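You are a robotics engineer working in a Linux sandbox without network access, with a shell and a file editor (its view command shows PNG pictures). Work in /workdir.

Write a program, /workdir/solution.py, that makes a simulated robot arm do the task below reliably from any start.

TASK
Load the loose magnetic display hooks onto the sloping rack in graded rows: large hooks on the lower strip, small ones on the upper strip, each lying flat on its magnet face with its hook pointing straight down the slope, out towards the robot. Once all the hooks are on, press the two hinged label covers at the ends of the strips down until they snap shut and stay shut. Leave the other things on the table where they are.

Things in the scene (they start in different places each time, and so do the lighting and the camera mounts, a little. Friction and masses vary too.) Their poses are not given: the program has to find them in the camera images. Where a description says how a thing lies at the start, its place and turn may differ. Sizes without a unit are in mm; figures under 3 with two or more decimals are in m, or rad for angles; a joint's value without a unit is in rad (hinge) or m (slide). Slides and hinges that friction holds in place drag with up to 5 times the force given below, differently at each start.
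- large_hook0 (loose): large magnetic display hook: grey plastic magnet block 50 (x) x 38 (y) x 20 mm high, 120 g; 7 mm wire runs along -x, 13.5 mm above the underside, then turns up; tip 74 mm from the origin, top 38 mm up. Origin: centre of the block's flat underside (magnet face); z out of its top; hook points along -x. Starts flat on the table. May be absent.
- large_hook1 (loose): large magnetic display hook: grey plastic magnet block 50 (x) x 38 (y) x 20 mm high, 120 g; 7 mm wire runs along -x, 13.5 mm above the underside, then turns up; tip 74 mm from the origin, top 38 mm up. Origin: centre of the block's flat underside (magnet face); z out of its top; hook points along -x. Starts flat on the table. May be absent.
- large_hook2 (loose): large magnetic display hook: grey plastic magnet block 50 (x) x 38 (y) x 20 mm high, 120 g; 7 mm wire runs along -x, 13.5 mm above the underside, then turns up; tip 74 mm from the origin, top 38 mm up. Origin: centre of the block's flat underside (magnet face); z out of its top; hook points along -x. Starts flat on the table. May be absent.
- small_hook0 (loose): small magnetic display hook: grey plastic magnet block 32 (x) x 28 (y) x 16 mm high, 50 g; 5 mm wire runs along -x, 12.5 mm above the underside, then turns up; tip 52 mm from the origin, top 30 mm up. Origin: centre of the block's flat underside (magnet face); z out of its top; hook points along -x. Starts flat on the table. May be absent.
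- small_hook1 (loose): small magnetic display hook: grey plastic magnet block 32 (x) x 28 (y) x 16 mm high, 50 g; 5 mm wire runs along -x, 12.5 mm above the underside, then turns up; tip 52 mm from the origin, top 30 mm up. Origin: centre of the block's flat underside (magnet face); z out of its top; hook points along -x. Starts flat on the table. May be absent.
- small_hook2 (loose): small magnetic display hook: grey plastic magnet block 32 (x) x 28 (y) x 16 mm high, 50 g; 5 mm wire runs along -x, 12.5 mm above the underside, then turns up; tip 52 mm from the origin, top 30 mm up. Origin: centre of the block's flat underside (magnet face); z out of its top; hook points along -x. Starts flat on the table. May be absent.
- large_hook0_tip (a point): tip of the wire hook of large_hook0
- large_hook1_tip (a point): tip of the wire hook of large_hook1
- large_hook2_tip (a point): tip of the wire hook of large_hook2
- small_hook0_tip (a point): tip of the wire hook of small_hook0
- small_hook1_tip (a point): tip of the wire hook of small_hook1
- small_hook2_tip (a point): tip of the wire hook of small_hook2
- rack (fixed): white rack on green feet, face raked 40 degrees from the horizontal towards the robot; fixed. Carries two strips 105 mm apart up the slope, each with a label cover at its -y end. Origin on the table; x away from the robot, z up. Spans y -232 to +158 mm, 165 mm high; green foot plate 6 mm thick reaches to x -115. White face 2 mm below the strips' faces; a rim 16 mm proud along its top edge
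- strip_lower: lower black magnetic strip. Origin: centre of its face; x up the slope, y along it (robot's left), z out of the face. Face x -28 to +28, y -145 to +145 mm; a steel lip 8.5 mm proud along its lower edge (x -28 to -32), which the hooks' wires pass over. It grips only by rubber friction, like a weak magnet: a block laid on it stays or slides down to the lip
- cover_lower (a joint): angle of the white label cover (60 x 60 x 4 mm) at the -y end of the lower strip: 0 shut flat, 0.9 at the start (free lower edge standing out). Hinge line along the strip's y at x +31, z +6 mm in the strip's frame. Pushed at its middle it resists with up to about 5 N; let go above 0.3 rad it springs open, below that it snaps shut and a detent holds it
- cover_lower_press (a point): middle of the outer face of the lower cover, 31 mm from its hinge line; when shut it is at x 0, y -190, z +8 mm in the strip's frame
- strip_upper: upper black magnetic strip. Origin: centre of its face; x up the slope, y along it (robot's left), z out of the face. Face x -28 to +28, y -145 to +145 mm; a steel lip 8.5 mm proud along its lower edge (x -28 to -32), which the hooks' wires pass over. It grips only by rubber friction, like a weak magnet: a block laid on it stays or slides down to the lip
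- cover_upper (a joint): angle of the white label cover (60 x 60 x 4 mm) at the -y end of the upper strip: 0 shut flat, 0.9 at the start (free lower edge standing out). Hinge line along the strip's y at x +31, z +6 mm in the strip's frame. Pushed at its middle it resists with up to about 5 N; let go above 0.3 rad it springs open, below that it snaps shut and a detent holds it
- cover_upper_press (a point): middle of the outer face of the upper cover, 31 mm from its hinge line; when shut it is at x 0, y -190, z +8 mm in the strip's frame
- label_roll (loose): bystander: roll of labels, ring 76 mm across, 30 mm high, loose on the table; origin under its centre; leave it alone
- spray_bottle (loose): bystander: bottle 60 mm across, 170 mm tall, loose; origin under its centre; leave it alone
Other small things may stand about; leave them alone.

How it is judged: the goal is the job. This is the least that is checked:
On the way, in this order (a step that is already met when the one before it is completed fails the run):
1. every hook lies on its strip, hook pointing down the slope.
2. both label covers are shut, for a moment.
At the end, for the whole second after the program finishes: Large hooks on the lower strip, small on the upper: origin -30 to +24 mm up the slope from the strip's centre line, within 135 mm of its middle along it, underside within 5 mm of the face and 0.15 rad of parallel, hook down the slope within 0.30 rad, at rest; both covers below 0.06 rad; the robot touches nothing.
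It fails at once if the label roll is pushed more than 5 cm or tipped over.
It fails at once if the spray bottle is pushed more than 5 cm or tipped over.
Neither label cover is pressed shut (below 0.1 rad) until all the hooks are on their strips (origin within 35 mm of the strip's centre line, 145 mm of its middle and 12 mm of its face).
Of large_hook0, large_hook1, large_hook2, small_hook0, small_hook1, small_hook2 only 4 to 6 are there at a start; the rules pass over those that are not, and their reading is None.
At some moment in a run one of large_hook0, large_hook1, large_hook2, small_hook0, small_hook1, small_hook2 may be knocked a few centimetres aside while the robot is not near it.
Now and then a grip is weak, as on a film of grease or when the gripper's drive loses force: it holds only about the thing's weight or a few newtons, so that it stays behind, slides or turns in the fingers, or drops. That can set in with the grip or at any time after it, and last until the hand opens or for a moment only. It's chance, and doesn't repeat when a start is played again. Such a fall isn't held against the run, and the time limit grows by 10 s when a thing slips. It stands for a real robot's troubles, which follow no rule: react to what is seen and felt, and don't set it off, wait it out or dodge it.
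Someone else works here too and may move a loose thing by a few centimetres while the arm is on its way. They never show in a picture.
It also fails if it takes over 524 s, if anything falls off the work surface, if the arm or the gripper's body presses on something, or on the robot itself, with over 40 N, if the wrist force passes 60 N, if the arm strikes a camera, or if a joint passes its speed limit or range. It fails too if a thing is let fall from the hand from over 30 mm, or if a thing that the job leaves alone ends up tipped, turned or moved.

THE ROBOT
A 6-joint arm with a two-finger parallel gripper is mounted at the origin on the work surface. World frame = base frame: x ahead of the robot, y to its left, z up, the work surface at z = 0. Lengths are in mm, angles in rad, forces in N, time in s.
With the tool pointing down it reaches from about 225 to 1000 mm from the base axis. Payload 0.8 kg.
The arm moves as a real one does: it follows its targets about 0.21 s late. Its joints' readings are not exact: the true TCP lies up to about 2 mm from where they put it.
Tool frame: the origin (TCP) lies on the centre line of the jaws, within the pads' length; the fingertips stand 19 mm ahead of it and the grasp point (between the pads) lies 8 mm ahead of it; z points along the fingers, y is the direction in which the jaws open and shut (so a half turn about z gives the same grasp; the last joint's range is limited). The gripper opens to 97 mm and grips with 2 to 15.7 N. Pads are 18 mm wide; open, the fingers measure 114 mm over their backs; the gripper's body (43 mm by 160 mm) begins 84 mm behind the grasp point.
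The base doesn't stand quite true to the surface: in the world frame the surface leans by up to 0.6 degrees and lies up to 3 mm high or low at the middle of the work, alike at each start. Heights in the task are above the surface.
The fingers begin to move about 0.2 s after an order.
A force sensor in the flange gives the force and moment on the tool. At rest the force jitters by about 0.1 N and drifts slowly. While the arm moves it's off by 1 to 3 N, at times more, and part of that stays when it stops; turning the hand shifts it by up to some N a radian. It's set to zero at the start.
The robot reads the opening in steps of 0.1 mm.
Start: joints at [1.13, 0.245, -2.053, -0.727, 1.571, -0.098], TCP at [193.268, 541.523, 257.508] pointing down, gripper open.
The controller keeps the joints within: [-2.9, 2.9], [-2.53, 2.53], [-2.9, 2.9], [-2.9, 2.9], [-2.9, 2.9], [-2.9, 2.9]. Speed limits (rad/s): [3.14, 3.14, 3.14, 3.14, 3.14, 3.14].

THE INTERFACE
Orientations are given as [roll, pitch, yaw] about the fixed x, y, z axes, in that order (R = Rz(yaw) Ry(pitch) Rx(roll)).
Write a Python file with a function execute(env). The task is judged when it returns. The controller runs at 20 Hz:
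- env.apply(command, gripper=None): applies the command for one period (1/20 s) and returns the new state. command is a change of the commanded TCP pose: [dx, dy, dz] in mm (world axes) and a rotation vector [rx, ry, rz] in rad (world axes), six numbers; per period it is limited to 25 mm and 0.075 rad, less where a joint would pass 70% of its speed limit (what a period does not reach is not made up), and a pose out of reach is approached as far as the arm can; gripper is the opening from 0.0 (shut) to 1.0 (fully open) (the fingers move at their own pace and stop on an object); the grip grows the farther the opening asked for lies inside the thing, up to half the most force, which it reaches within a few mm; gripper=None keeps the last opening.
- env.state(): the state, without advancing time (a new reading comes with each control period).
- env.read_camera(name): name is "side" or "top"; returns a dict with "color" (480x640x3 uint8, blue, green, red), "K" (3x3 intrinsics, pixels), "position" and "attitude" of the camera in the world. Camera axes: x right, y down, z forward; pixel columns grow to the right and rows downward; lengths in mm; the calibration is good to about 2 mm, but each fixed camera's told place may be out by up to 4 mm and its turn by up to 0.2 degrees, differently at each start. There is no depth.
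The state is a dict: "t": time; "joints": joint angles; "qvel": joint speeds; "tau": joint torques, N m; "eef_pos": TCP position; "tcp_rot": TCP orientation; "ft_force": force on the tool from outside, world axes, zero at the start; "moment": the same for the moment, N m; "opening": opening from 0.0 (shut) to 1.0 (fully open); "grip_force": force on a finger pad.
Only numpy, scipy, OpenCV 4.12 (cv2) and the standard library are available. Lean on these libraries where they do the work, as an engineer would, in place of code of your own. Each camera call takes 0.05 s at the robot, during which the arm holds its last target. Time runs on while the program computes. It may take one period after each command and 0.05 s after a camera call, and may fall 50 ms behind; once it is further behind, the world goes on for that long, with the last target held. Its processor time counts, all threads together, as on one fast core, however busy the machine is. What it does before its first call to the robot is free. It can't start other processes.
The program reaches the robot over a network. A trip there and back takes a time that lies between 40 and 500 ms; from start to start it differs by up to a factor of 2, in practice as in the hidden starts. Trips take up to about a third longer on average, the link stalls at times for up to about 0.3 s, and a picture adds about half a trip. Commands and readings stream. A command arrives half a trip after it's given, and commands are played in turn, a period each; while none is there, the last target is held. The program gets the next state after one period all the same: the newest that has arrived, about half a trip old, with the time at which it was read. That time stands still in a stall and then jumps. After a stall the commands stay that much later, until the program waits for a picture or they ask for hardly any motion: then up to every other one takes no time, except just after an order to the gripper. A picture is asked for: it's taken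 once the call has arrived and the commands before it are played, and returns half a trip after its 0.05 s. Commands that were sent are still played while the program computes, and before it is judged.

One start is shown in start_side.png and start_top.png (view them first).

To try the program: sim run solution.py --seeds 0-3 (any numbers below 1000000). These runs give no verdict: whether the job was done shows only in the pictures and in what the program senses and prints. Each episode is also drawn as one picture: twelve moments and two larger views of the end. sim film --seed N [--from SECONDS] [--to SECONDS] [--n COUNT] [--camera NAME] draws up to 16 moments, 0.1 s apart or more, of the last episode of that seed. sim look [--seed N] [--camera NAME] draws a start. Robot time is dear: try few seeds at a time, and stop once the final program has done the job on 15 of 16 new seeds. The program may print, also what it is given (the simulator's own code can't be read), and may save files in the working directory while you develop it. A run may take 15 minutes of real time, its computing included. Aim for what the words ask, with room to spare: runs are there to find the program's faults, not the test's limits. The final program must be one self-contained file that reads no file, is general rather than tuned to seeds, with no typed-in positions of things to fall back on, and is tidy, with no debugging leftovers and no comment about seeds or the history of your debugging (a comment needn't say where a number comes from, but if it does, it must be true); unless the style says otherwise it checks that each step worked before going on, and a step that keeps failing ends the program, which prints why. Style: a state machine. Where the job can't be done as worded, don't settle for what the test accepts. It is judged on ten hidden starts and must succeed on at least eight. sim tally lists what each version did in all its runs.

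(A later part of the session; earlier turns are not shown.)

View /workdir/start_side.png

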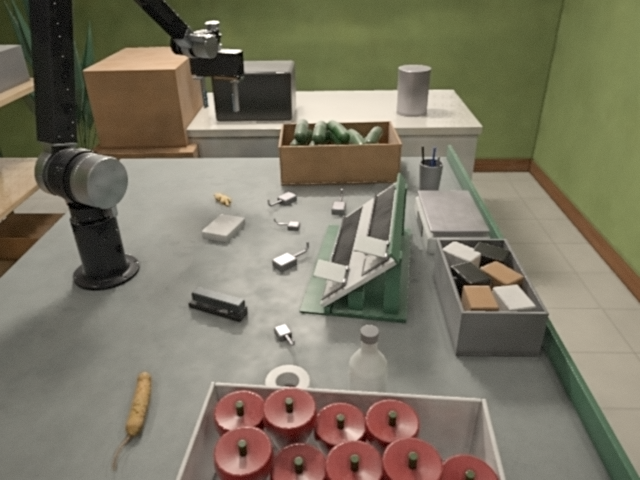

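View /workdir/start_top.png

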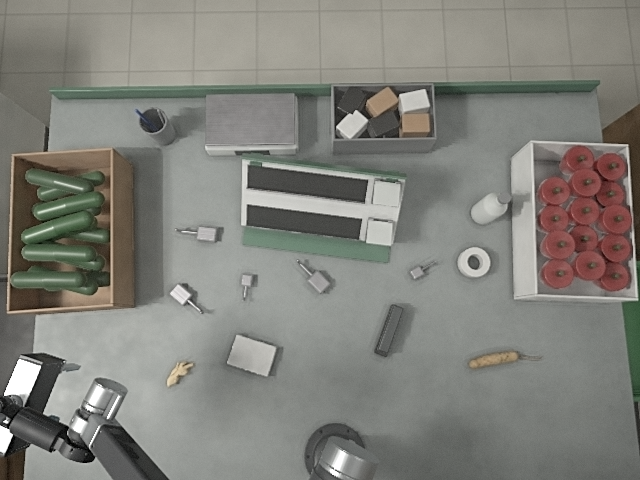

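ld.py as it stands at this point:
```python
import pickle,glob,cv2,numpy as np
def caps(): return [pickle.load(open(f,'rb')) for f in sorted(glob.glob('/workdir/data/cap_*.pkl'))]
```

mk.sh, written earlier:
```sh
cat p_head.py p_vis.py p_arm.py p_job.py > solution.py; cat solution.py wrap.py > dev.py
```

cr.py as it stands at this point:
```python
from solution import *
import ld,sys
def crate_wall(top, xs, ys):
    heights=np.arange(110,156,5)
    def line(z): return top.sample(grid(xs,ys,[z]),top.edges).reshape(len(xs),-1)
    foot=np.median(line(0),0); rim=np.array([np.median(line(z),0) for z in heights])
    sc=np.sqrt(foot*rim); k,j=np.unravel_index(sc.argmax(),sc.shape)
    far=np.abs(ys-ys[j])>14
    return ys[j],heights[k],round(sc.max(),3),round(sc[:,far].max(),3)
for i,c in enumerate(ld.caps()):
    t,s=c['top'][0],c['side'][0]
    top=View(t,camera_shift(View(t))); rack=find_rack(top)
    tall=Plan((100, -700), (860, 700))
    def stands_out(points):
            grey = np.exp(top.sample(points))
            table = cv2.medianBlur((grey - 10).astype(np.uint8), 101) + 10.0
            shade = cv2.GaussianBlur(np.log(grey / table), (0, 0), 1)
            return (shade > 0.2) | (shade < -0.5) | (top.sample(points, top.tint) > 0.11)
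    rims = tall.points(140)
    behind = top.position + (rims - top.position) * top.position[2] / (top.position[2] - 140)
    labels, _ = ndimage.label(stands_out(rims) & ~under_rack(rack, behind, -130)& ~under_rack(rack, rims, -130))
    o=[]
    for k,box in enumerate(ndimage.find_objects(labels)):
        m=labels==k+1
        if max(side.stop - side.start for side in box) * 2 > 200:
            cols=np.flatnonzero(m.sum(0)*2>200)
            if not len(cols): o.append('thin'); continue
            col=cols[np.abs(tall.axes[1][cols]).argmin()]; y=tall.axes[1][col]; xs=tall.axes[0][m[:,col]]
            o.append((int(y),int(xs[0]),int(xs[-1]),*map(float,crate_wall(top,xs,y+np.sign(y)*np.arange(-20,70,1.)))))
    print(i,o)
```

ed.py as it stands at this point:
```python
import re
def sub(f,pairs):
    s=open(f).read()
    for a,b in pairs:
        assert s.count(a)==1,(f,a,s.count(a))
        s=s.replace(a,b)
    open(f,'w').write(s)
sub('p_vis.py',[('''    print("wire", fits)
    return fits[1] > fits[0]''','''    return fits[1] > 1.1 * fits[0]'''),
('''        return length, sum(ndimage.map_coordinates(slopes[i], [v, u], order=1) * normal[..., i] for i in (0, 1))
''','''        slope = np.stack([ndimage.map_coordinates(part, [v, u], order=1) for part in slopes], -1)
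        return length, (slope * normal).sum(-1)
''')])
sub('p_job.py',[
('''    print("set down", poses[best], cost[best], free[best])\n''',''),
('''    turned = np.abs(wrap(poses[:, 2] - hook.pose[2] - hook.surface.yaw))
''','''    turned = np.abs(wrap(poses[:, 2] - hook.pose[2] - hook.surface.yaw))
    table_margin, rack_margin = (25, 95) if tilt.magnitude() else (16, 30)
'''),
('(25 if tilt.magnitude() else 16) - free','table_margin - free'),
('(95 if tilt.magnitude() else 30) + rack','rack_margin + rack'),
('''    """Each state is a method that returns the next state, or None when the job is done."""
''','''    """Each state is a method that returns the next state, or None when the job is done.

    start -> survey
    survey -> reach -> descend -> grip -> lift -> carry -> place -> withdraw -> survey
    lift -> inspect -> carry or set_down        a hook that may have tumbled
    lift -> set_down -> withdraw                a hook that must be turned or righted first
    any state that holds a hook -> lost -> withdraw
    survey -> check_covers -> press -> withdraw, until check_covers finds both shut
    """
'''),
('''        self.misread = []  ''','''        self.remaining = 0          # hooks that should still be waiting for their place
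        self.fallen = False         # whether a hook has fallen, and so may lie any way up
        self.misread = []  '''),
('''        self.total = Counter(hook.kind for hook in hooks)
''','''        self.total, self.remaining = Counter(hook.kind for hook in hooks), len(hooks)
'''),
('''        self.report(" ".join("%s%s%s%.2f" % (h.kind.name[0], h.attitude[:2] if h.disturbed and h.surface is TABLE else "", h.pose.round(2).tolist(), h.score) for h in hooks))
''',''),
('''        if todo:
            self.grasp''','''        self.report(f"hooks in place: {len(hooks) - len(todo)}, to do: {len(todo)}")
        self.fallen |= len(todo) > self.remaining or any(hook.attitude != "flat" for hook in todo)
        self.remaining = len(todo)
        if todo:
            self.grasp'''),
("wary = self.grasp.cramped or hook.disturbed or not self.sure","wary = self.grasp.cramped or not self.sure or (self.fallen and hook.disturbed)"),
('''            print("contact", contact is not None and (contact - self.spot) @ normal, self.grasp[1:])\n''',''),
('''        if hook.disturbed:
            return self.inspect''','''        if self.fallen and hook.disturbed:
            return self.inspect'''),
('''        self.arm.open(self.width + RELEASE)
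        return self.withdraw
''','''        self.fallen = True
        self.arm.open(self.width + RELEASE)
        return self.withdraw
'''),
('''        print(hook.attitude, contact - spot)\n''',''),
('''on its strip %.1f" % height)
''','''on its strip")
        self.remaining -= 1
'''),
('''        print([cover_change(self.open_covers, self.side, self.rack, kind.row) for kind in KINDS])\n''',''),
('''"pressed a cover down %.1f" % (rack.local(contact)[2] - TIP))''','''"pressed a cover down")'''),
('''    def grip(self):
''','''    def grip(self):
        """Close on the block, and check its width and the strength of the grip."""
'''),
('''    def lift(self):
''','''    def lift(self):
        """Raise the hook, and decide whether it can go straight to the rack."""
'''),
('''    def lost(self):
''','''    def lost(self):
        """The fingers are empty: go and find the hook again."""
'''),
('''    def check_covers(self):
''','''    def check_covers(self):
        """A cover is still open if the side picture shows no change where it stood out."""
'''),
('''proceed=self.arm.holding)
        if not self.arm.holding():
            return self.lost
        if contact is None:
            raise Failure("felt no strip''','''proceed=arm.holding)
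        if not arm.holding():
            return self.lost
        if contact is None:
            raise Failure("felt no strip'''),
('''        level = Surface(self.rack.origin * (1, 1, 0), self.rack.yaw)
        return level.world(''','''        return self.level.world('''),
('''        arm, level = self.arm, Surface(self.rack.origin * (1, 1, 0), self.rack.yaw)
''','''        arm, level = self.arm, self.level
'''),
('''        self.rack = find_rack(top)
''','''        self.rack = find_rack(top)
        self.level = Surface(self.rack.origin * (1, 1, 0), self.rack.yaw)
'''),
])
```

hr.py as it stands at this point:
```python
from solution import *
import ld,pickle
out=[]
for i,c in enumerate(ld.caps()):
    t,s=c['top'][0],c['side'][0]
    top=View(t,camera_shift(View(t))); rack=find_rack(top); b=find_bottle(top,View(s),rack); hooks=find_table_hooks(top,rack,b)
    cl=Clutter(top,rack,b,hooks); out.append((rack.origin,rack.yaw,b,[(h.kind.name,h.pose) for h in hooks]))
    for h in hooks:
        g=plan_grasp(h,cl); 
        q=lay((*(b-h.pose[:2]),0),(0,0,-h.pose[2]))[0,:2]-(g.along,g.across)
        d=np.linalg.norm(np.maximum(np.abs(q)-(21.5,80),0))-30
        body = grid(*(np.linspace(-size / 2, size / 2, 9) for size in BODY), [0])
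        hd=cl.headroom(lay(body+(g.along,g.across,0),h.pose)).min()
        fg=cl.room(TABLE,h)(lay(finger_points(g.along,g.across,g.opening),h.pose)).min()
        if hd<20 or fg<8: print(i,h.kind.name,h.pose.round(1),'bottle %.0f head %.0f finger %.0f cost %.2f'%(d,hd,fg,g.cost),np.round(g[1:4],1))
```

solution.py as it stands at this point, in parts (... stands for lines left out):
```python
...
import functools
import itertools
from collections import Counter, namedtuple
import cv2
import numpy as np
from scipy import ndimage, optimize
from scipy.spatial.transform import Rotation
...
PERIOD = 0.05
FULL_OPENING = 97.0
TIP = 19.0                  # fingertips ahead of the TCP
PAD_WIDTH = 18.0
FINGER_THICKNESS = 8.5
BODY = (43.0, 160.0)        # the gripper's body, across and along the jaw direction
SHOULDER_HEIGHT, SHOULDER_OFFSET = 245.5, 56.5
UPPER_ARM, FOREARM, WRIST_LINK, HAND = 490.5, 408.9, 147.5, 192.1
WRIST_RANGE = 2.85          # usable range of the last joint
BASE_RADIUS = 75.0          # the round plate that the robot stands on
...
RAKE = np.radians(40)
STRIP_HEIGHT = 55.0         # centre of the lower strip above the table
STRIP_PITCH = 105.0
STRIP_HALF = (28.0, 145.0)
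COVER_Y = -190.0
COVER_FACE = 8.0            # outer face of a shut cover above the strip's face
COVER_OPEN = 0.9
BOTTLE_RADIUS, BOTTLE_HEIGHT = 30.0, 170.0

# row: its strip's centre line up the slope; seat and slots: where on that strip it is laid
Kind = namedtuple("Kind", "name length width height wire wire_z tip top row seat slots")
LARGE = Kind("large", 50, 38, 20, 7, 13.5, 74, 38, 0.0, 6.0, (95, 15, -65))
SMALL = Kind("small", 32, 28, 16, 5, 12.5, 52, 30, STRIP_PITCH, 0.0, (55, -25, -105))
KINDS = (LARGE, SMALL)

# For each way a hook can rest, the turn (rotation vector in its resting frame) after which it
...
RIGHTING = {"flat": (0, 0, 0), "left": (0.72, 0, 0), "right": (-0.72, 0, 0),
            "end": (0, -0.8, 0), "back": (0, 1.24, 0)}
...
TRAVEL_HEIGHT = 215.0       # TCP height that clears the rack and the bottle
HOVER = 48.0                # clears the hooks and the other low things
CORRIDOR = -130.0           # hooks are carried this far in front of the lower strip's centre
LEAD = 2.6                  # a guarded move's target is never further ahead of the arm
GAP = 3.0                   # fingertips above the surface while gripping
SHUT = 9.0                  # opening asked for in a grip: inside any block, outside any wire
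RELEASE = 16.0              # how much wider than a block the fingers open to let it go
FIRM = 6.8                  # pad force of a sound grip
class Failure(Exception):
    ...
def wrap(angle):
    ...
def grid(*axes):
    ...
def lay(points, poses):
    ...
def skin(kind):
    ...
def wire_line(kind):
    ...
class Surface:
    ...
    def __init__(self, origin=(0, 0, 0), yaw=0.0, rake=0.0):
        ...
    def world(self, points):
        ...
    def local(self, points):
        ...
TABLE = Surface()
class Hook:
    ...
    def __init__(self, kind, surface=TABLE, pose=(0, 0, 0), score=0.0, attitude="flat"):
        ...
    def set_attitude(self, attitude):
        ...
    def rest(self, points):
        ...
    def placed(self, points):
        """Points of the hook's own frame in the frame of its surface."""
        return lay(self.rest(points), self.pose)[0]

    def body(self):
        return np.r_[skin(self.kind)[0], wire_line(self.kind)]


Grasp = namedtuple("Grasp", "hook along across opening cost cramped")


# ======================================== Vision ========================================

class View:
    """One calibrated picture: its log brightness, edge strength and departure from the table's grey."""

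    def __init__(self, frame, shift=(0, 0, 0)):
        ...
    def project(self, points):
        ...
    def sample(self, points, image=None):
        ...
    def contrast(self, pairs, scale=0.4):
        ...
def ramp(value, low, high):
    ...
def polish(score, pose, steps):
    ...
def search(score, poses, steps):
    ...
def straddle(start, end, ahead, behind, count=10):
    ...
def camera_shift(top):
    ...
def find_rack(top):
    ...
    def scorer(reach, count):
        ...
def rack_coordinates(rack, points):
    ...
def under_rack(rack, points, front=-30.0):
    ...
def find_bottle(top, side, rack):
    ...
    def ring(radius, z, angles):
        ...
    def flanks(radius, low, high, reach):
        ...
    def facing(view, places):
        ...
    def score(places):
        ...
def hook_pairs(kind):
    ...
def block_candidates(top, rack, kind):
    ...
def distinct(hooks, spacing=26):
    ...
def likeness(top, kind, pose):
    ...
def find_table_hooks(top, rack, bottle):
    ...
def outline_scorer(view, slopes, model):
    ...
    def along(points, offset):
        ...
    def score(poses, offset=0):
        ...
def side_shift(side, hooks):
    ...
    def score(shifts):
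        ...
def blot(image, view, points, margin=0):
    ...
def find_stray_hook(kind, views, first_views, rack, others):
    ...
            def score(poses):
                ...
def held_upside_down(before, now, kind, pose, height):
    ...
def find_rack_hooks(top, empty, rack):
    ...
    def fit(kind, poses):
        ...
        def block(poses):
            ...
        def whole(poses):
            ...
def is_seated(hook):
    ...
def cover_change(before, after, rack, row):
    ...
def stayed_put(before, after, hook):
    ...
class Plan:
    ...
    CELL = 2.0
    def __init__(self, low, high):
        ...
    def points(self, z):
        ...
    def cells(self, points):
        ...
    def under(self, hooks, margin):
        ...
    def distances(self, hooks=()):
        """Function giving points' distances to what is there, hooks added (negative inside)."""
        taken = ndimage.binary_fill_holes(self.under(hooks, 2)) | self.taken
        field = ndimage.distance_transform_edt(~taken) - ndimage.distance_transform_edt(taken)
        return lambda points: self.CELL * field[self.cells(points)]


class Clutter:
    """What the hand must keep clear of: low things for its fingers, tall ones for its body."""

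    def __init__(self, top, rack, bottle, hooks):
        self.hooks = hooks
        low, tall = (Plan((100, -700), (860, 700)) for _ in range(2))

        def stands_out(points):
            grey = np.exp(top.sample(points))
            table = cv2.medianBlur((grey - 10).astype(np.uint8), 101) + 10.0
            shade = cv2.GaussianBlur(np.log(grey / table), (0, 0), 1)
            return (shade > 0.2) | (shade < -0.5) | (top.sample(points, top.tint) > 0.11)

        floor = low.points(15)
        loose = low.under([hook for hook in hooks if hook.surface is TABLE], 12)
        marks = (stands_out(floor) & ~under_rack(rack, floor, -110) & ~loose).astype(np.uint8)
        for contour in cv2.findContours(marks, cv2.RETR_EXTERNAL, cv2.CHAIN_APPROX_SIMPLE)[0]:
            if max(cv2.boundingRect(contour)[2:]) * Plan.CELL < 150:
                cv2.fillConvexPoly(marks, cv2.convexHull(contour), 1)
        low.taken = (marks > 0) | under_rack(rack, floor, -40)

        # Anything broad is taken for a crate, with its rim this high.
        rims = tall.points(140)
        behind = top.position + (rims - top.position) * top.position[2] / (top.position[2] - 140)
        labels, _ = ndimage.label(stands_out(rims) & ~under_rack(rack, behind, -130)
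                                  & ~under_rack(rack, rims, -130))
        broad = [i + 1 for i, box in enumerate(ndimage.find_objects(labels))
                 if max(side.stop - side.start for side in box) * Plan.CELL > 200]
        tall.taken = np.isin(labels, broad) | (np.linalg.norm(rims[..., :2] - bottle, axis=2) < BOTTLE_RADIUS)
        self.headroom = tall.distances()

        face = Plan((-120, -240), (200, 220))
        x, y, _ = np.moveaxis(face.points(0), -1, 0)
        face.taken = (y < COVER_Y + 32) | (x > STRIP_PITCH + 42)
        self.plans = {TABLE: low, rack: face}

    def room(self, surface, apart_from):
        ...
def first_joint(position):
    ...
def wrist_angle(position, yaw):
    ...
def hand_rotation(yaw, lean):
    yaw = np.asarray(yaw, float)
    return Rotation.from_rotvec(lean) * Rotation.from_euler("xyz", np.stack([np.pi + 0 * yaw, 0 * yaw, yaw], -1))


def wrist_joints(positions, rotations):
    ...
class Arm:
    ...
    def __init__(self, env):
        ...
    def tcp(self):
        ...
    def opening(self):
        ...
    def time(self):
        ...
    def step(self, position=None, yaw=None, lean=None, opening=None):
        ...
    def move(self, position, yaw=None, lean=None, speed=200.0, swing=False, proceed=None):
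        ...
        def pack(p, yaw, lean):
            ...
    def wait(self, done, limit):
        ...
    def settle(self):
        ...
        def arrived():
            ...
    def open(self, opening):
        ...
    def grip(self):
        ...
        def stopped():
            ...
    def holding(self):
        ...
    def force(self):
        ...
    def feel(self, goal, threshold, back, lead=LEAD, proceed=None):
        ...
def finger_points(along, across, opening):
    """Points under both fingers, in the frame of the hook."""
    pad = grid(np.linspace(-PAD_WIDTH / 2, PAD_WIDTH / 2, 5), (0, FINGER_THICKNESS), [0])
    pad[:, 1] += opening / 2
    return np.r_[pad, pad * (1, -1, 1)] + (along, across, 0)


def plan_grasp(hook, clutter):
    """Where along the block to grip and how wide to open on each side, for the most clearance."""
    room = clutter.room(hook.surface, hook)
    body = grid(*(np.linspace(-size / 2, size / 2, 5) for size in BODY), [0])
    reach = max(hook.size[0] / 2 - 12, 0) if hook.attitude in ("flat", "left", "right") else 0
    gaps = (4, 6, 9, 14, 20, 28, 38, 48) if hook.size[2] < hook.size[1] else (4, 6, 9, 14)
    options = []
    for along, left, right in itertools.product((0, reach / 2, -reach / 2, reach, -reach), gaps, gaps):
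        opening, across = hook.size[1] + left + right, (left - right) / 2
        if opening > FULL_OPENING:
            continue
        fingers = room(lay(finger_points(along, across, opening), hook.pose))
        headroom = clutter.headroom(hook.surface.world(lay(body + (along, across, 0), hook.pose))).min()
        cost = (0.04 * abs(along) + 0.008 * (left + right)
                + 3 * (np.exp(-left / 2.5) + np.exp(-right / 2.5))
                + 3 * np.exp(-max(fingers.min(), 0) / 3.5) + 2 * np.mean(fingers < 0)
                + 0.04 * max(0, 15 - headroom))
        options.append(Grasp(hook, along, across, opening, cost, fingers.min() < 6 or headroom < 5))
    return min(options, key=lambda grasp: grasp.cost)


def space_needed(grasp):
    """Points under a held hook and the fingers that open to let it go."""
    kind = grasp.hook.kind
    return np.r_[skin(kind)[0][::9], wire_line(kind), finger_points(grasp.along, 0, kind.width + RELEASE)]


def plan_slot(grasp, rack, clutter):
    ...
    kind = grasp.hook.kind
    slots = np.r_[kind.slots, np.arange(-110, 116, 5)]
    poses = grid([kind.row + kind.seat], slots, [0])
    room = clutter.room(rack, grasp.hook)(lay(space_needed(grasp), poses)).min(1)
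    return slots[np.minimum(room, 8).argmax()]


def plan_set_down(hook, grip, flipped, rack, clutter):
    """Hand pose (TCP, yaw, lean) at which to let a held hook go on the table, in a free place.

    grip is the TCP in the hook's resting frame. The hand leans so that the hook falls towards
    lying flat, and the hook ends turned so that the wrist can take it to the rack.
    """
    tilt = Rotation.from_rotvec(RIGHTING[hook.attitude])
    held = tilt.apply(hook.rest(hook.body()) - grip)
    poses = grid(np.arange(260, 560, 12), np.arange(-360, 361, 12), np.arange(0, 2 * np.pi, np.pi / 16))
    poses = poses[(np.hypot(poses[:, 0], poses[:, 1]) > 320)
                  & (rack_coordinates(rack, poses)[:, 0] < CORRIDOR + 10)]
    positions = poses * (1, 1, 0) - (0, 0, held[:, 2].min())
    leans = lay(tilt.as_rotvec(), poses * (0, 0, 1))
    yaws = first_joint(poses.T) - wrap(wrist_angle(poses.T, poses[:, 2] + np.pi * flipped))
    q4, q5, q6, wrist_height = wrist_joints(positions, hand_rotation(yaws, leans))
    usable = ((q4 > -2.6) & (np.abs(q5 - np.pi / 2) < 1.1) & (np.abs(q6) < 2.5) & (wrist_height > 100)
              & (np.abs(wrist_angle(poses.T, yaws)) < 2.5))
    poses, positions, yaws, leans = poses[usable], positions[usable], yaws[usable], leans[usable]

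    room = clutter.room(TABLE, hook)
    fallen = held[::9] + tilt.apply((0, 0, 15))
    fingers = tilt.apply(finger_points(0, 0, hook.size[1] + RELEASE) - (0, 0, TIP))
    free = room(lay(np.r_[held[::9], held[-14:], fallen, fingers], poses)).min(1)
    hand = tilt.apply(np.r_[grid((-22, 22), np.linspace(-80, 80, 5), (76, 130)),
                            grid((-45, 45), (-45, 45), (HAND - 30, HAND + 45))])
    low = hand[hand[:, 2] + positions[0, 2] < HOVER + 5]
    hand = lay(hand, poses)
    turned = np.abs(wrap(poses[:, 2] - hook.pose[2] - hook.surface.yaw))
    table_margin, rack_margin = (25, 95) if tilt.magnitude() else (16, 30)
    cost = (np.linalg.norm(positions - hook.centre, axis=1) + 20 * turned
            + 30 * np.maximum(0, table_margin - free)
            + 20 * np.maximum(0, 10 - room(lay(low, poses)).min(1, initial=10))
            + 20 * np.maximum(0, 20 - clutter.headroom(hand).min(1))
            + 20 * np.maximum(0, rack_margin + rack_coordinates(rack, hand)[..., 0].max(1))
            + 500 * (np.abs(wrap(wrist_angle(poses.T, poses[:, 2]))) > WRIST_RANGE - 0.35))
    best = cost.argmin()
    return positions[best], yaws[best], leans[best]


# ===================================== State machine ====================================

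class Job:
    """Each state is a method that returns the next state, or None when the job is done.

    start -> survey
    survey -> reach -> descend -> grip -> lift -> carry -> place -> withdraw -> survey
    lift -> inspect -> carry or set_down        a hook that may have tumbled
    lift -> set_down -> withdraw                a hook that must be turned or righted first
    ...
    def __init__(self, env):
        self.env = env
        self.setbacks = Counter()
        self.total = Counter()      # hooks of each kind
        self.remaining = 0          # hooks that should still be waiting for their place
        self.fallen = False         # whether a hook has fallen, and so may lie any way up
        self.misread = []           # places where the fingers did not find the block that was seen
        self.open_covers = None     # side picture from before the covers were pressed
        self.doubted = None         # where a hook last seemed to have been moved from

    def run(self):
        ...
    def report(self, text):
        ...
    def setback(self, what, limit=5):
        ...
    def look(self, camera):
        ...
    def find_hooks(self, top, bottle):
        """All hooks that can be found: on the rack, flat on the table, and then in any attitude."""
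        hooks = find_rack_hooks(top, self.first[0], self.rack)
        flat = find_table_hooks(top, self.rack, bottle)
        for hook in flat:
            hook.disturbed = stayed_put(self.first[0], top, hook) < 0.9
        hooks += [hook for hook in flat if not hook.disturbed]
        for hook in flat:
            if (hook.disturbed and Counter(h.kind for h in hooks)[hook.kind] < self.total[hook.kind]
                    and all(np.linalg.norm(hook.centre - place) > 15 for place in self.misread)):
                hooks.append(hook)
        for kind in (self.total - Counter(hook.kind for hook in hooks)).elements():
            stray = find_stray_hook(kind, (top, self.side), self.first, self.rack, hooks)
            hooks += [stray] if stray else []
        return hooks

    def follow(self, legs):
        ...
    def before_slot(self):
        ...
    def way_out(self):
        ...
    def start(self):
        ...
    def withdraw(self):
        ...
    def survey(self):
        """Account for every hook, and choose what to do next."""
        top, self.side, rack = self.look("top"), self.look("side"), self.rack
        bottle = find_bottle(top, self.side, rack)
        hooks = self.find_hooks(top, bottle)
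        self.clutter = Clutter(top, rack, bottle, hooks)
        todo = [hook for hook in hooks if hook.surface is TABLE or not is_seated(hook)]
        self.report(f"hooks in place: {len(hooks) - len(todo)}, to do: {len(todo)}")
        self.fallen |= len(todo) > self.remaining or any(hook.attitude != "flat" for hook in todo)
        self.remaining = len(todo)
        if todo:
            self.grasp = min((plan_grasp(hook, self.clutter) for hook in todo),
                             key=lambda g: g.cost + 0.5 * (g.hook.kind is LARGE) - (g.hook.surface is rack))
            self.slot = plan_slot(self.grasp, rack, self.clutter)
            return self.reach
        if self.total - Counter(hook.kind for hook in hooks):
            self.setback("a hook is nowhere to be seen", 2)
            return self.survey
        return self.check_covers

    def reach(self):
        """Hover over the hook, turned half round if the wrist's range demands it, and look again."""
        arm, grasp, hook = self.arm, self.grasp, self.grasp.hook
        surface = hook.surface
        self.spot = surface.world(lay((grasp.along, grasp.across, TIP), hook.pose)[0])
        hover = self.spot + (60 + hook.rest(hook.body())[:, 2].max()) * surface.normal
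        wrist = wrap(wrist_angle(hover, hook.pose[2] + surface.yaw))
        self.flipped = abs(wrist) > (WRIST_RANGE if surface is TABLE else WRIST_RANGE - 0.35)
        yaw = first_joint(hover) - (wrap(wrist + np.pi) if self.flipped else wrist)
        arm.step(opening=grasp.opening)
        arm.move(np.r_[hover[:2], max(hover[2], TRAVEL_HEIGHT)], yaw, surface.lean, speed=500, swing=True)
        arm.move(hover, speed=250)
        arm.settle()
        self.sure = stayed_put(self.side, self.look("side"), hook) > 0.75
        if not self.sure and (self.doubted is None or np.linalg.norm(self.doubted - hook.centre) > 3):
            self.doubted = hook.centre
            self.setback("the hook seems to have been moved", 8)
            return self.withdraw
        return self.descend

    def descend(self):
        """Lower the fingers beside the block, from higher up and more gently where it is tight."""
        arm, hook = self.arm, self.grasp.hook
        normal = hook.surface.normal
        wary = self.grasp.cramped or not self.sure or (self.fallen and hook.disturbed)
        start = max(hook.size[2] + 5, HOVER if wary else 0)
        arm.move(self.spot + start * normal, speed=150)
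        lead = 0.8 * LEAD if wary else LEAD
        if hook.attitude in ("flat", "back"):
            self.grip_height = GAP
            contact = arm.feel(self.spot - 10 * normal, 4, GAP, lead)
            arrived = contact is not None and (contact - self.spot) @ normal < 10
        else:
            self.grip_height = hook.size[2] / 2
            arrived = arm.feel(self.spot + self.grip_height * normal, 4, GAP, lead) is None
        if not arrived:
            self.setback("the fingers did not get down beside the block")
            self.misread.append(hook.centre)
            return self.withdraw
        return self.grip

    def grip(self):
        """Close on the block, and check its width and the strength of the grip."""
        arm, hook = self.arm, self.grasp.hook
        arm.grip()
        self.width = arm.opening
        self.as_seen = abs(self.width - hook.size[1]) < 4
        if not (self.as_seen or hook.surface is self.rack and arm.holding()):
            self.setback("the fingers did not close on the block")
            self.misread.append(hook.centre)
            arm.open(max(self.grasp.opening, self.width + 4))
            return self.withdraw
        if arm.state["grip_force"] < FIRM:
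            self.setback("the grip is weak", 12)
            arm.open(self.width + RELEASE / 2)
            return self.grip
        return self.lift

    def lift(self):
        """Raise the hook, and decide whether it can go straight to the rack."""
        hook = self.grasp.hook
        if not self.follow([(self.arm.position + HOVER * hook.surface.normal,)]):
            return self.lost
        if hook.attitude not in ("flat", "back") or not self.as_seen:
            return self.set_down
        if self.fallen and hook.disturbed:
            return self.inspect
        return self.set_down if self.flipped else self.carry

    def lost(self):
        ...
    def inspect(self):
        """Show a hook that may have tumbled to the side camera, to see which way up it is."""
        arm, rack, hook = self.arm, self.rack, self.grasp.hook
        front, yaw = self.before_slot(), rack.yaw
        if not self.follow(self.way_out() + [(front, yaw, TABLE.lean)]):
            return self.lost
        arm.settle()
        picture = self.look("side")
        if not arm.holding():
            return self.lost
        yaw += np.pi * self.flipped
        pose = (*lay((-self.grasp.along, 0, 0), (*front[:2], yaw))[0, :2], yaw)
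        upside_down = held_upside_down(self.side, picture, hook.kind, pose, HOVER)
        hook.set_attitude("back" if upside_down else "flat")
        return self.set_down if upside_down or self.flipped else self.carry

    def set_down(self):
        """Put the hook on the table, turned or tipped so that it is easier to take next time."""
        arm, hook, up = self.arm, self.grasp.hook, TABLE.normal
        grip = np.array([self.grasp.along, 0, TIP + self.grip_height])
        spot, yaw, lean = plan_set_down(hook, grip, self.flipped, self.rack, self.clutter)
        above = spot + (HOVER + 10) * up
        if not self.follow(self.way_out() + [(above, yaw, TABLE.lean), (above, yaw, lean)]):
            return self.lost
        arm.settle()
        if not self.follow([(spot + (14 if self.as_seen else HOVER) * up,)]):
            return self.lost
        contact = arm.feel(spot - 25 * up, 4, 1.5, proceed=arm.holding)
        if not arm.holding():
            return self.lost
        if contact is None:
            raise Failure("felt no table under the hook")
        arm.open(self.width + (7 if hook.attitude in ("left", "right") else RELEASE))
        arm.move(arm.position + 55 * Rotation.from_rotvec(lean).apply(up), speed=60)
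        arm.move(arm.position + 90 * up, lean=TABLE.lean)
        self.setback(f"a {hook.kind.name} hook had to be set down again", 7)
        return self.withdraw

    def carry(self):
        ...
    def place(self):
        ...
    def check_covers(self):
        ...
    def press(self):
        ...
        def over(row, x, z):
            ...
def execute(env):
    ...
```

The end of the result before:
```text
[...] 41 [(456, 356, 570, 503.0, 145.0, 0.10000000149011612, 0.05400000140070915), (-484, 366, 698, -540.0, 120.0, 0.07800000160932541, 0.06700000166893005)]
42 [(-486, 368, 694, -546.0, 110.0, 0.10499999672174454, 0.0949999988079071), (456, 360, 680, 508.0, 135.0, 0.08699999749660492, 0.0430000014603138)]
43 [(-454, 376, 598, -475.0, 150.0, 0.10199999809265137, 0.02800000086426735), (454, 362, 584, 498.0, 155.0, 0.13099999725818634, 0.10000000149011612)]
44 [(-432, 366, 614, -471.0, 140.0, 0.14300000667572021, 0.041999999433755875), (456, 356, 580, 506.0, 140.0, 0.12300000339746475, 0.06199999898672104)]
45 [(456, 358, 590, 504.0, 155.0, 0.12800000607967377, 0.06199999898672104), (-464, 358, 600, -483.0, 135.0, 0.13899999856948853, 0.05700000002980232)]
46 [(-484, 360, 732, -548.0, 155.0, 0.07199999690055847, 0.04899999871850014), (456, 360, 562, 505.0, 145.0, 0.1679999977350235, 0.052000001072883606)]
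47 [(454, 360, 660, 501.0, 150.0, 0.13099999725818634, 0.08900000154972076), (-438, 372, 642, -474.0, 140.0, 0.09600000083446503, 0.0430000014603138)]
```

```bash
cd /workdir && python3 - <<'E'
s=open('cr.py').read()
a=s.index('def crate_wall'); b=s.index('for i,c in')
s=s[:a]+'''def crate_wall(top, xs, ys):
    edges = top.sample(grid(xs, ys, np.linspace(0, 140, 5)), top.edges).reshape(len(xs), len(ys), 5)
    sc = np.sqrt(np.median(edges[..., 0], 0) * np.median(edges[..., 4], 0)) - 3 * edges[..., 1:4].mean((0, 2))
    j=sc.argmax(); far=np.abs(ys-ys[j])>14
    return ys[j],round(float(sc.max()),3),round(float(sc[far].max()),3)
'''+s[b:]
s=s.replace("print(i,o)","print(i,sorted(x[3:] for x in o if x!='thin' and abs(x[0])<600))")
open('cr.py','w').write(s)
E
python3 cr.py
```

```text
0 [(-476.0, 0.1, -0.066), (506.0, 0.034, -0.005)]
1 [(-478.0, 0.047, -0.068), (505.0, 0.061, -0.064)]
2 [(-475.0, 0.047, -0.089), (505.0, 0.061, -0.025)]
3 [(-473.0, 0.059, -0.086), (509.0, 0.071, -0.01)]
4 [(-479.0, 0.059, -0.063), (507.0, 0.072, 0.0)]
5 [(-476.0, -0.001, -0.066), (506.0, 0.055, -0.006)]
6 [(-475.0, -0.009, -0.097), (504.0, 0.077, -0.004)]
7 [(-477.0, 0.02, -0.073), (504.0, 0.083, -0.002)]
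8 [(-473.0, 0.027, -0.103), (508.0, 0.074, -0.003)]
9 [(-480.0, 0.033, -0.085), (507.0, 0.062, -0.002)]
10 [(-480.0, 0.054, -0.092), (504.0, 0.046, -0.037)]
11 [(-476.0, 0.072, -0.074), (506.0, 0.071, -0.026)]
12 [(-474.0, 0.059, -0.052), (506.0, 0.041, -0.028)]
13 [(-480.0, 0.021, -0.11), (504.0, 0.074, -0.005)]
14 [(-485.0, 0.021, -0.054), (506.0, 0.04, -0.002)]
15 [(-475.0, 0.032, -0.071), (508.0, 0.051, -0.03)]
16 [(-472.0, 0.057, -0.036), (505.0, 0.041, -0.024)]
17 [(-486.0, 0.005, -0.077), (507.0, 0.063, -0.002)]
18 [(-473.0, 0.031, -0.08), (503.0, 0.032, -0.009)]
19 [(-481.0, 0.058, -0.088), (507.0, 0.052, -0.016)]
20 [(-488.0, 0.031, -0.045), (508.0, 0.059, -0.008)]
21 [(-478.0, 0.052, -0.076), (504.0, 0.061, -0.002)]
22 [(-478.0, 0.054, -0.064), (506.0, 0.087, 0.001)]
23 [(-476.0, 0.035, -0.103), (506.0, 0.051, -0.006)]
24 [(-475.0, 0.072, -0.086), (505.0, 0.066, 0.004)]
25 [(-483.0, -0.001, -0.062), (503.0, 0.059, -0.011)]
26 [(-487.0, 0.025, -0.041), (507.0, 0.039, -0.005)]
27 [(-472.0, 0.02, -0.106), (506.0, 0.036, -0.007)]
28 [(-484.0, 0.036, -0.081), (507.0, 0.053, -0.011)]
29 [(-482.0, 0.037, -0.077), (504.0, 0.041, -0.002)]
30 [(-484.0, 0.004, -0.064), (509.0, 0.044, -0.002)]
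31 [(-471.0, 0.061, -0.077), (507.0, 0.082, -0.065)]
32 [(-477.0, 0.062, -0.032), (506.0, 0.047, -0.055)]
33 [(-482.0, 0.064, -0.058), (505.0, 0.074, -0.013)]
34 [(-478.0, 0.023, -0.117), (506.0, 0.057, -0.005)]
35 [(-473.0, 0.012, -0.086), (506.0, 0.038, -0.0)]
36 [(-485.0, 0.011, -0.059), (508.0, 0.044, -0.005)]
37 [(-473.0, 0.127, -0.091), (508.0, 0.04, -0.004)]
38 [(-477.0, 0.023, -0.117), (506.0, 0.055, -0.003)]
39 [(-486.0, 0.02, -0.068), (504.0, 0.061, -0.014)]
40 [(-471.0, 0.092, -0.108), (504.0, 0.039, -0.008)]
41 [(-477.0, 0.02, -0.107), (506.0, 0.051, -0.001)]
42 [(-480.0, 0.027, -0.107), (505.0, 0.043, -0.049)]
43 [(-474.0, 0.064, -0.094), (504.0, 0.06, -0.028)]
44 [(-471.0, 0.091, -0.105), (506.0, 0.07, -0.005)]
45 [(-480.0, 0.064, -0.098), (505.0, 0.058, -0.011)]
46 [(-481.0, -0.012, -0.057), (505.0, 0.104, -0.004)]
47 [(-475.0, 0.041, -0.061), (506.0, 0.073, -0.013)]
```

```bash
cd /workdir && cat > ed2.py <<'E'
exec(open('ed.py').read().split("sub('p_vis.py'")[0])
sub('p_head.py',[
('''BOTTLE_RADIUS, BOTTLE_HEIGHT = 30.0, 170.0
''','''BOTTLE_RADIUS, BOTTLE_HEIGHT = 30.0, 170.0
CRATE_HEIGHT = 140.0
'''),
('''Grasp = namedtuple("Grasp", "hook along across opening cost cramped")
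''','''# twist: the hand's yaw from the hook's; along, across: its offset along the pads and the jaws;
# width: the block between the pads; clearance, headroom: space left round the fingers and the body
Grasp = namedtuple("Grasp", "hook twist along across width opening spot clearance headroom cost")
''')])
s=open('p_vis.py').read()
a=s.index("        # Anything broad is taken"); b=s.index("        self.headroom = tall")
s=s[:a]+'''        rims = tall.points(CRATE_HEIGHT)
        behind = top.position + (rims - top.position) * top.position[2] / (top.position[2] - CRATE_HEIGHT)
        marks = stands_out(rims) & ~under_rack(rack, behind, -130) & ~under_rack(rack, rims, -130)
        tall.taken = (find_crates(top, marks, tall)
                      | (np.linalg.norm(rims[..., :2] - bottle, axis=2) < BOTTLE_RADIUS))
'''+s[b:]
s=s.replace('''class Clutter:
''','''def find_crates(top, marks, plan):
    """The cells taken by crates: long marks at the sides, bounded by a blank wall with a foot and a rim."""
    (xs, ys), taken = plan.axes, np.zeros_like(marks)
    labels, count = ndimage.label(marks)
    for label in 1 + np.flatnonzero(np.bincount(labels.ravel())[1:] > 1000):
        mark = labels == label
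        long = np.flatnonzero(mark.sum(0) * plan.CELL > 200)
        if not len(long):
            continue
        nearest = long[np.abs(ys[long]).argmin()]
        outward = np.sign(ys[nearest])
        walls = ys[nearest] + outward * np.arange(-20, 100)
        points = grid(xs[mark[:, nearest]], walls, np.linspace(0, CRATE_HEIGHT, 5))
        edges = top.sample(points, top.edges).reshape(-1, len(walls), 5)
        foot, rim = np.median(edges[..., 0], 0), np.median(edges[..., -1], 0)
        depth = outward * (ys - walls[(np.sqrt(foot * rim) - 3 * edges[..., 1:-1].mean((0, 2))).argmax()])
        rows = np.flatnonzero(mark[:, np.abs(depth) < 30].any(1) | mark[:, nearest])
        taken[rows[0]:rows[-1] + 1, depth > -6] = True
    return taken


class Clutter:
''').replace("labels, count = ndimage.label(marks)","labels, _ = ndimage.label(marks)")
open('p_vis.py','w').write(s)

sub('p_arm.py',[('''    return Rotation.from_rotvec(lean) * Rotation.from_euler("xyz", np.stack([np.pi + 0 * yaw, 0 * yaw, yaw], -1))
''','''    upright = Rotation.from_euler("xyz", np.stack([np.pi + 0 * yaw, 0 * yaw, yaw], -1))
    return Rotation.from_rotvec(lean) * upright
''')])

s=open('p_job.py').read()
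a=s.index("def plan_grasp"); b=s.index("def space_needed")
s=s[:a]+'''def grasp_options(hook):
    """Ways to take a block, as (twist, along, width, gaps on each side, handicap).

    The usual grip is across the block. Where that has no room, a flat hook is taken end to end,
    beside its wire, to be set down in a freer place.
    """
    length, width, height = hook.size
    reach = max(length / 2 - 12, 0) if hook.attitude in ("flat", "left", "right") else 0
    gaps = (4, 6, 9, 14, 20, 28, 38, 48) if height < width else (4, 6, 9, 14)
    for along, *sides in itertools.product((0, reach / 2, -reach / 2, reach, -reach), gaps, gaps):
        if width + sum(sides) <= FULL_OPENING:
            yield 0.0, along, width, sides, 0.0
    if hook.attitude == "flat" and hook.surface is TABLE:
        beside = (hook.kind.wire + PAD_WIDTH) / 2 + 3.5
        for along, *sides in itertools.product((beside, -beside), gaps[:4], gaps[:4]):
            yield np.pi / 2, along, length, sides, 1.5


def plan_grasp(hook, clutter, blocked):
    """The grasp with the most room for the fingers and the gripper's body, shunning blocked ones."""
    room = clutter.room(hook.surface, hook)
    body = grid(*(np.linspace(-size / 2, size / 2, int(size / 8)) for size in BODY), [0])
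    options = []
    for twist, along, width, (left, right), handicap in grasp_options(hook):
        frame, opening, across = hook.pose + (0, 0, twist), width + left + right, (left - right) / 2
        spot = hook.surface.world(lay((along, across, TIP), frame)[0])
        fingers = room(lay(finger_points(along, across, opening), frame))
        headroom = clutter.headroom(hook.surface.world(lay(body + (along, across, 0), frame))).min()
        cost = (handicap + 0.04 * abs(along) + 0.008 * (left + right)
                + 3 * (np.exp(-left / 2.5) + np.exp(-right / 2.5))
                + 3 * np.exp(-max(fingers.min(), 0) / 3.5) + 2 * np.mean(fingers < 0)
                + 0.04 * max(0, 20 - headroom) + 0.5 * max(0, 10 - headroom)
                + 3 * sum(old.twist == twist and np.linalg.norm(old.spot - spot) < 10 for old in blocked))
        options.append(Grasp(hook, twist, along, across, width, opening, spot, fingers.min(), headroom, cost))
    return min(options, key=lambda grasp: grasp.cost)


'''+s[b:]
open('p_job.py','w').write(s)
sub('p_job.py',[
('"""Points under both fingers, in the frame of the hook."""','"""Points under both fingers, with the hand set off from the block\'s centre."""'),
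('def plan_set_down(hook, grip, flipped, rack, clutter):','def plan_set_down(grasp, grip_height, twist, rack, clutter):'),
('''    grip is the TCP in the hook's resting frame. The hand leans so that the hook falls towards
    lying flat, and the hook ends turned so that the wrist can take it to the rack.
    """
''','''    twist is the hand's yaw from the hook's. The hand leans so that the hook falls towards lying
    flat, and the hook ends turned so that the wrist can take it to the rack.
    """
    hook = grasp.hook
    grip = lay((grasp.along, 0, TIP + grip_height), (0, 0, grasp.twist))[0]
'''),
('poses[:, 2] + np.pi * flipped))','poses[:, 2] + twist))'),
('''    room = clutter.room(TABLE, hook)
    fallen = held[::9] + tilt.apply((0, 0, 15))
    fingers = tilt.apply(finger_points(0, 0, hook.size[1] + RELEASE) - (0, 0, TIP))
''','''    def now_and_next(points):
        """Points of the hand as it lets go, and as it will take the hook across its block."""
        return tilt.apply(lay(points, grid([0], [0], np.unique((grasp.twist, 0)))).reshape(-1, 3))

    room = clutter.room(TABLE, hook)
    fallen = held[::9] + tilt.apply((0, 0, 15))
    fingers = now_and_next(finger_points(0, 0, grasp.width + RELEASE) - (0, 0, TIP))
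'''),
('''    hand = tilt.apply(np.r_[grid((-22, 22), np.linspace(-80, 80, 5), (76, 130)),
                            grid(''','''    hand = now_and_next(np.r_[grid((-22, 22), np.linspace(-80, 80, 5), (76, 130)),
                              grid('''),
('+ 20 * np.maximum(0, 20 - clutter.headroom(hand).min(1))','+ 20 * np.maximum(0, 35 - clutter.headroom(hand).min(1))'),
('a hook that must be turned or righted first','a hook that must be moved, turned or righted first'),
('''        self.misread = []           # places where the fingers did not find the block that was seen
''','''        self.blocked = []           # grasps in which the fingers did not get to the block
'''),
('all(np.linalg.norm(hook.centre - place) > 15 for place in self.misread)','all(np.linalg.norm(hook.centre - old.hook.centre) > 15 for old in self.blocked)'),
('plan_grasp(hook, self.clutter) for','plan_grasp(hook, self.clutter, self.blocked) for'),
('''        self.spot = surface.world(lay((grasp.along, grasp.across, TIP), hook.pose)[0])
        hover = self.spot + (60 + hook.rest(hook.body())[:, 2].max()) * surface.normal
        wrist = wrap(wrist_angle(hover, hook.pose[2] + surface.yaw))
        self.flipped = abs(wrist) > (WRIST_RANGE if surface is TABLE else WRIST_RANGE - 0.35)
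        yaw = first_joint(hover) - (wrap(wrist + np.pi) if self.flipped else wrist)
''','''        hover = grasp.spot + (60 + hook.rest(hook.body())[:, 2].max()) * surface.normal
        wrist = wrap(wrist_angle(hover, hook.pose[2] + surface.yaw + grasp.twist))
        limit = np.pi / 2 if grasp.twist else WRIST_RANGE if surface is TABLE else WRIST_RANGE - 0.35
        flip = np.pi if abs(wrist) > limit else 0.0
        self.twist, yaw = grasp.twist + flip, first_joint(hover) - wrap(wrist + flip)
'''),
('''        arm, hook = self.arm, self.grasp.hook
        normal = hook.surface.normal
        wary = self.grasp.cramped or not self.sure or (self.fallen and hook.disturbed)
        start = max(hook.size[2] + 5, HOVER if wary else 0)
        arm.move(self.spot + start * normal, speed=150)
''','''        arm, grasp, hook = self.arm, self.grasp, self.grasp.hook
        spot, normal = grasp.spot, hook.surface.normal
        wary = grasp.clearance < 6 or grasp.headroom < 15 or not self.sure or (self.fallen and hook.disturbed)
        start = max(hook.size[2] + 5, HOVER * wary, (HOVER + 10) * (grasp.headroom < 15))
        arm.move(spot + start * normal, speed=150)
'''),
('''            contact = arm.feel(self.spot - 10 * normal, 4, GAP, lead)
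            arrived = contact is not None and (contact - self.spot) @ normal < 10
''','''            contact = arm.feel(spot - 10 * normal, 4, GAP, lead)
            arrived = contact is not None and (contact - spot) @ normal < 10
'''),
('arm.feel(self.spot + self.grip_height','arm.feel(spot + self.grip_height'),
('''block")
            self.misread.append(hook.centre)
            return self.withdraw''','''block")
            self.blocked.append(grasp)
            return self.withdraw'''),
('self.misread.append(hook.centre)','self.blocked.append(self.grasp)'),
('abs(self.width - hook.size[1]) < 4','abs(self.width - self.grasp.width) < 4'),
('''        hook = self.grasp.hook
        if not self.follow([(self.arm.position + HOVER * hook.surface.normal,)]):
            return self.lost
        if hook.attitude not in ("flat", "back") or not self.as_seen:
''','''        grasp, hook = self.grasp, self.grasp.hook
        height = HOVER + (40 if grasp.twist or grasp.headroom < 40 else 0)
        if not self.follow([(self.arm.position + height * hook.surface.normal,)]):
            return self.lost
        if hook.attitude not in ("flat", "back") or grasp.twist or not self.as_seen:
'''),
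('return self.set_down if self.flipped else self.carry','return self.set_down if self.twist else self.carry'),
('yaw += np.pi * self.flipped','yaw -= self.twist'),
('upside_down or self.flipped else','upside_down or self.twist else'),
('''        grip = np.array([self.grasp.along, 0, TIP + self.grip_height])
        spot, yaw, lean = plan_set_down(hook, grip, self.flipped, self.rack, self.clutter)
''','''        spot, yaw, lean = plan_set_down(self.grasp, self.grip_height, self.twist, self.rack, self.clutter)
'''),
])
E
python3 ed2.py && sh mk.sh; awk 'length>110{print FNR": "length}' solution.py; grep -n "flipped\|misread\|cramped" solution.py
cat > hr.py <<'E'
from solution import *
import ld,pickle,time
W=[]
for i,c in enumerate(ld.caps()):
    t,s=c['top'][0],c['side'][0]
    top=View(t,camera_shift(View(t))); rack=find_rack(top); b=find_bottle(top,View(s),rack); hooks=find_table_hooks(top,rack,b)
    t0=time.process_time(); cl=Clutter(top,rack,b,hooks)
    ys=np.arange(-700,700,2); row=cl.headroom(grid([420],ys,[0]))<0; xs=np.arange(100,860,2)
    ex=lambda y:xs[cl.headroom(grid(xs,[y],[0]))<0][[0,-1]].tolist()
    W.append((ys[row&(ys<-400)].max(),ys[row&(ys>0)].min(),*ex(-520),*ex(540),*b.round()))
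    for h in hooks:
        g=plan_grasp(h,cl,[])
        if g.headroom<20 or g.clearance<8 or g.twist:
            print(i,h.kind.name,h.pose.round(1),'head %.0f finger %.0f cost %.2f'%(g.headroom,g.clearance,g.cost),np.round(g[1:6],1))
            if g.twist: print(plan_set_down(g,3,g.twist,rack,cl))
print(time.process_time()-t0); W=np.array(W); print(W.min(0),W.max(0),np.median(W,0))
E
python3 hr.py
```

```text
0 large [426.1 401.    2.2] head 20 finger 7 cost 1.37 [ 0. 13. -9. 38. 96.]
15 large [ 372.6 -232.1    4.3] head 188 finger 7 cost 0.67 [ 0.  0. -3. 38. 72.]
19 large [502.6 418.5   3.1] head 12 finger 20 cost 0.71 [ 0.   0.   9.5 38.  75. ]
23 small [ 488.8 -370.4    5.3] head 18 finger 22 cost 0.42 [ 0. -2.  0. 28. 56.]
32 small [ 468.3 -420.2    5.8] head 10 finger 50 cost 2.78 [ 1.6 15.   2.5 32.  55. ]
(array([ 464. , -360. ,   21.5]), np.float64(0.7853981633974481), array([0., 0., 0.]))
34 small [ 455.7 -396.     2.7] head 14 finger 23 cost 0.78 [  0.    0.  -19.5  28.   85. ]
0.698876437999985
[-484.  498.  352.  638.  248.  734.  582. -426.] [-466.  504.  384.  744.  362.  744.  742. -350.] [-472.   502.   364.   740.   356.   740.   627.5 -391. ]
```

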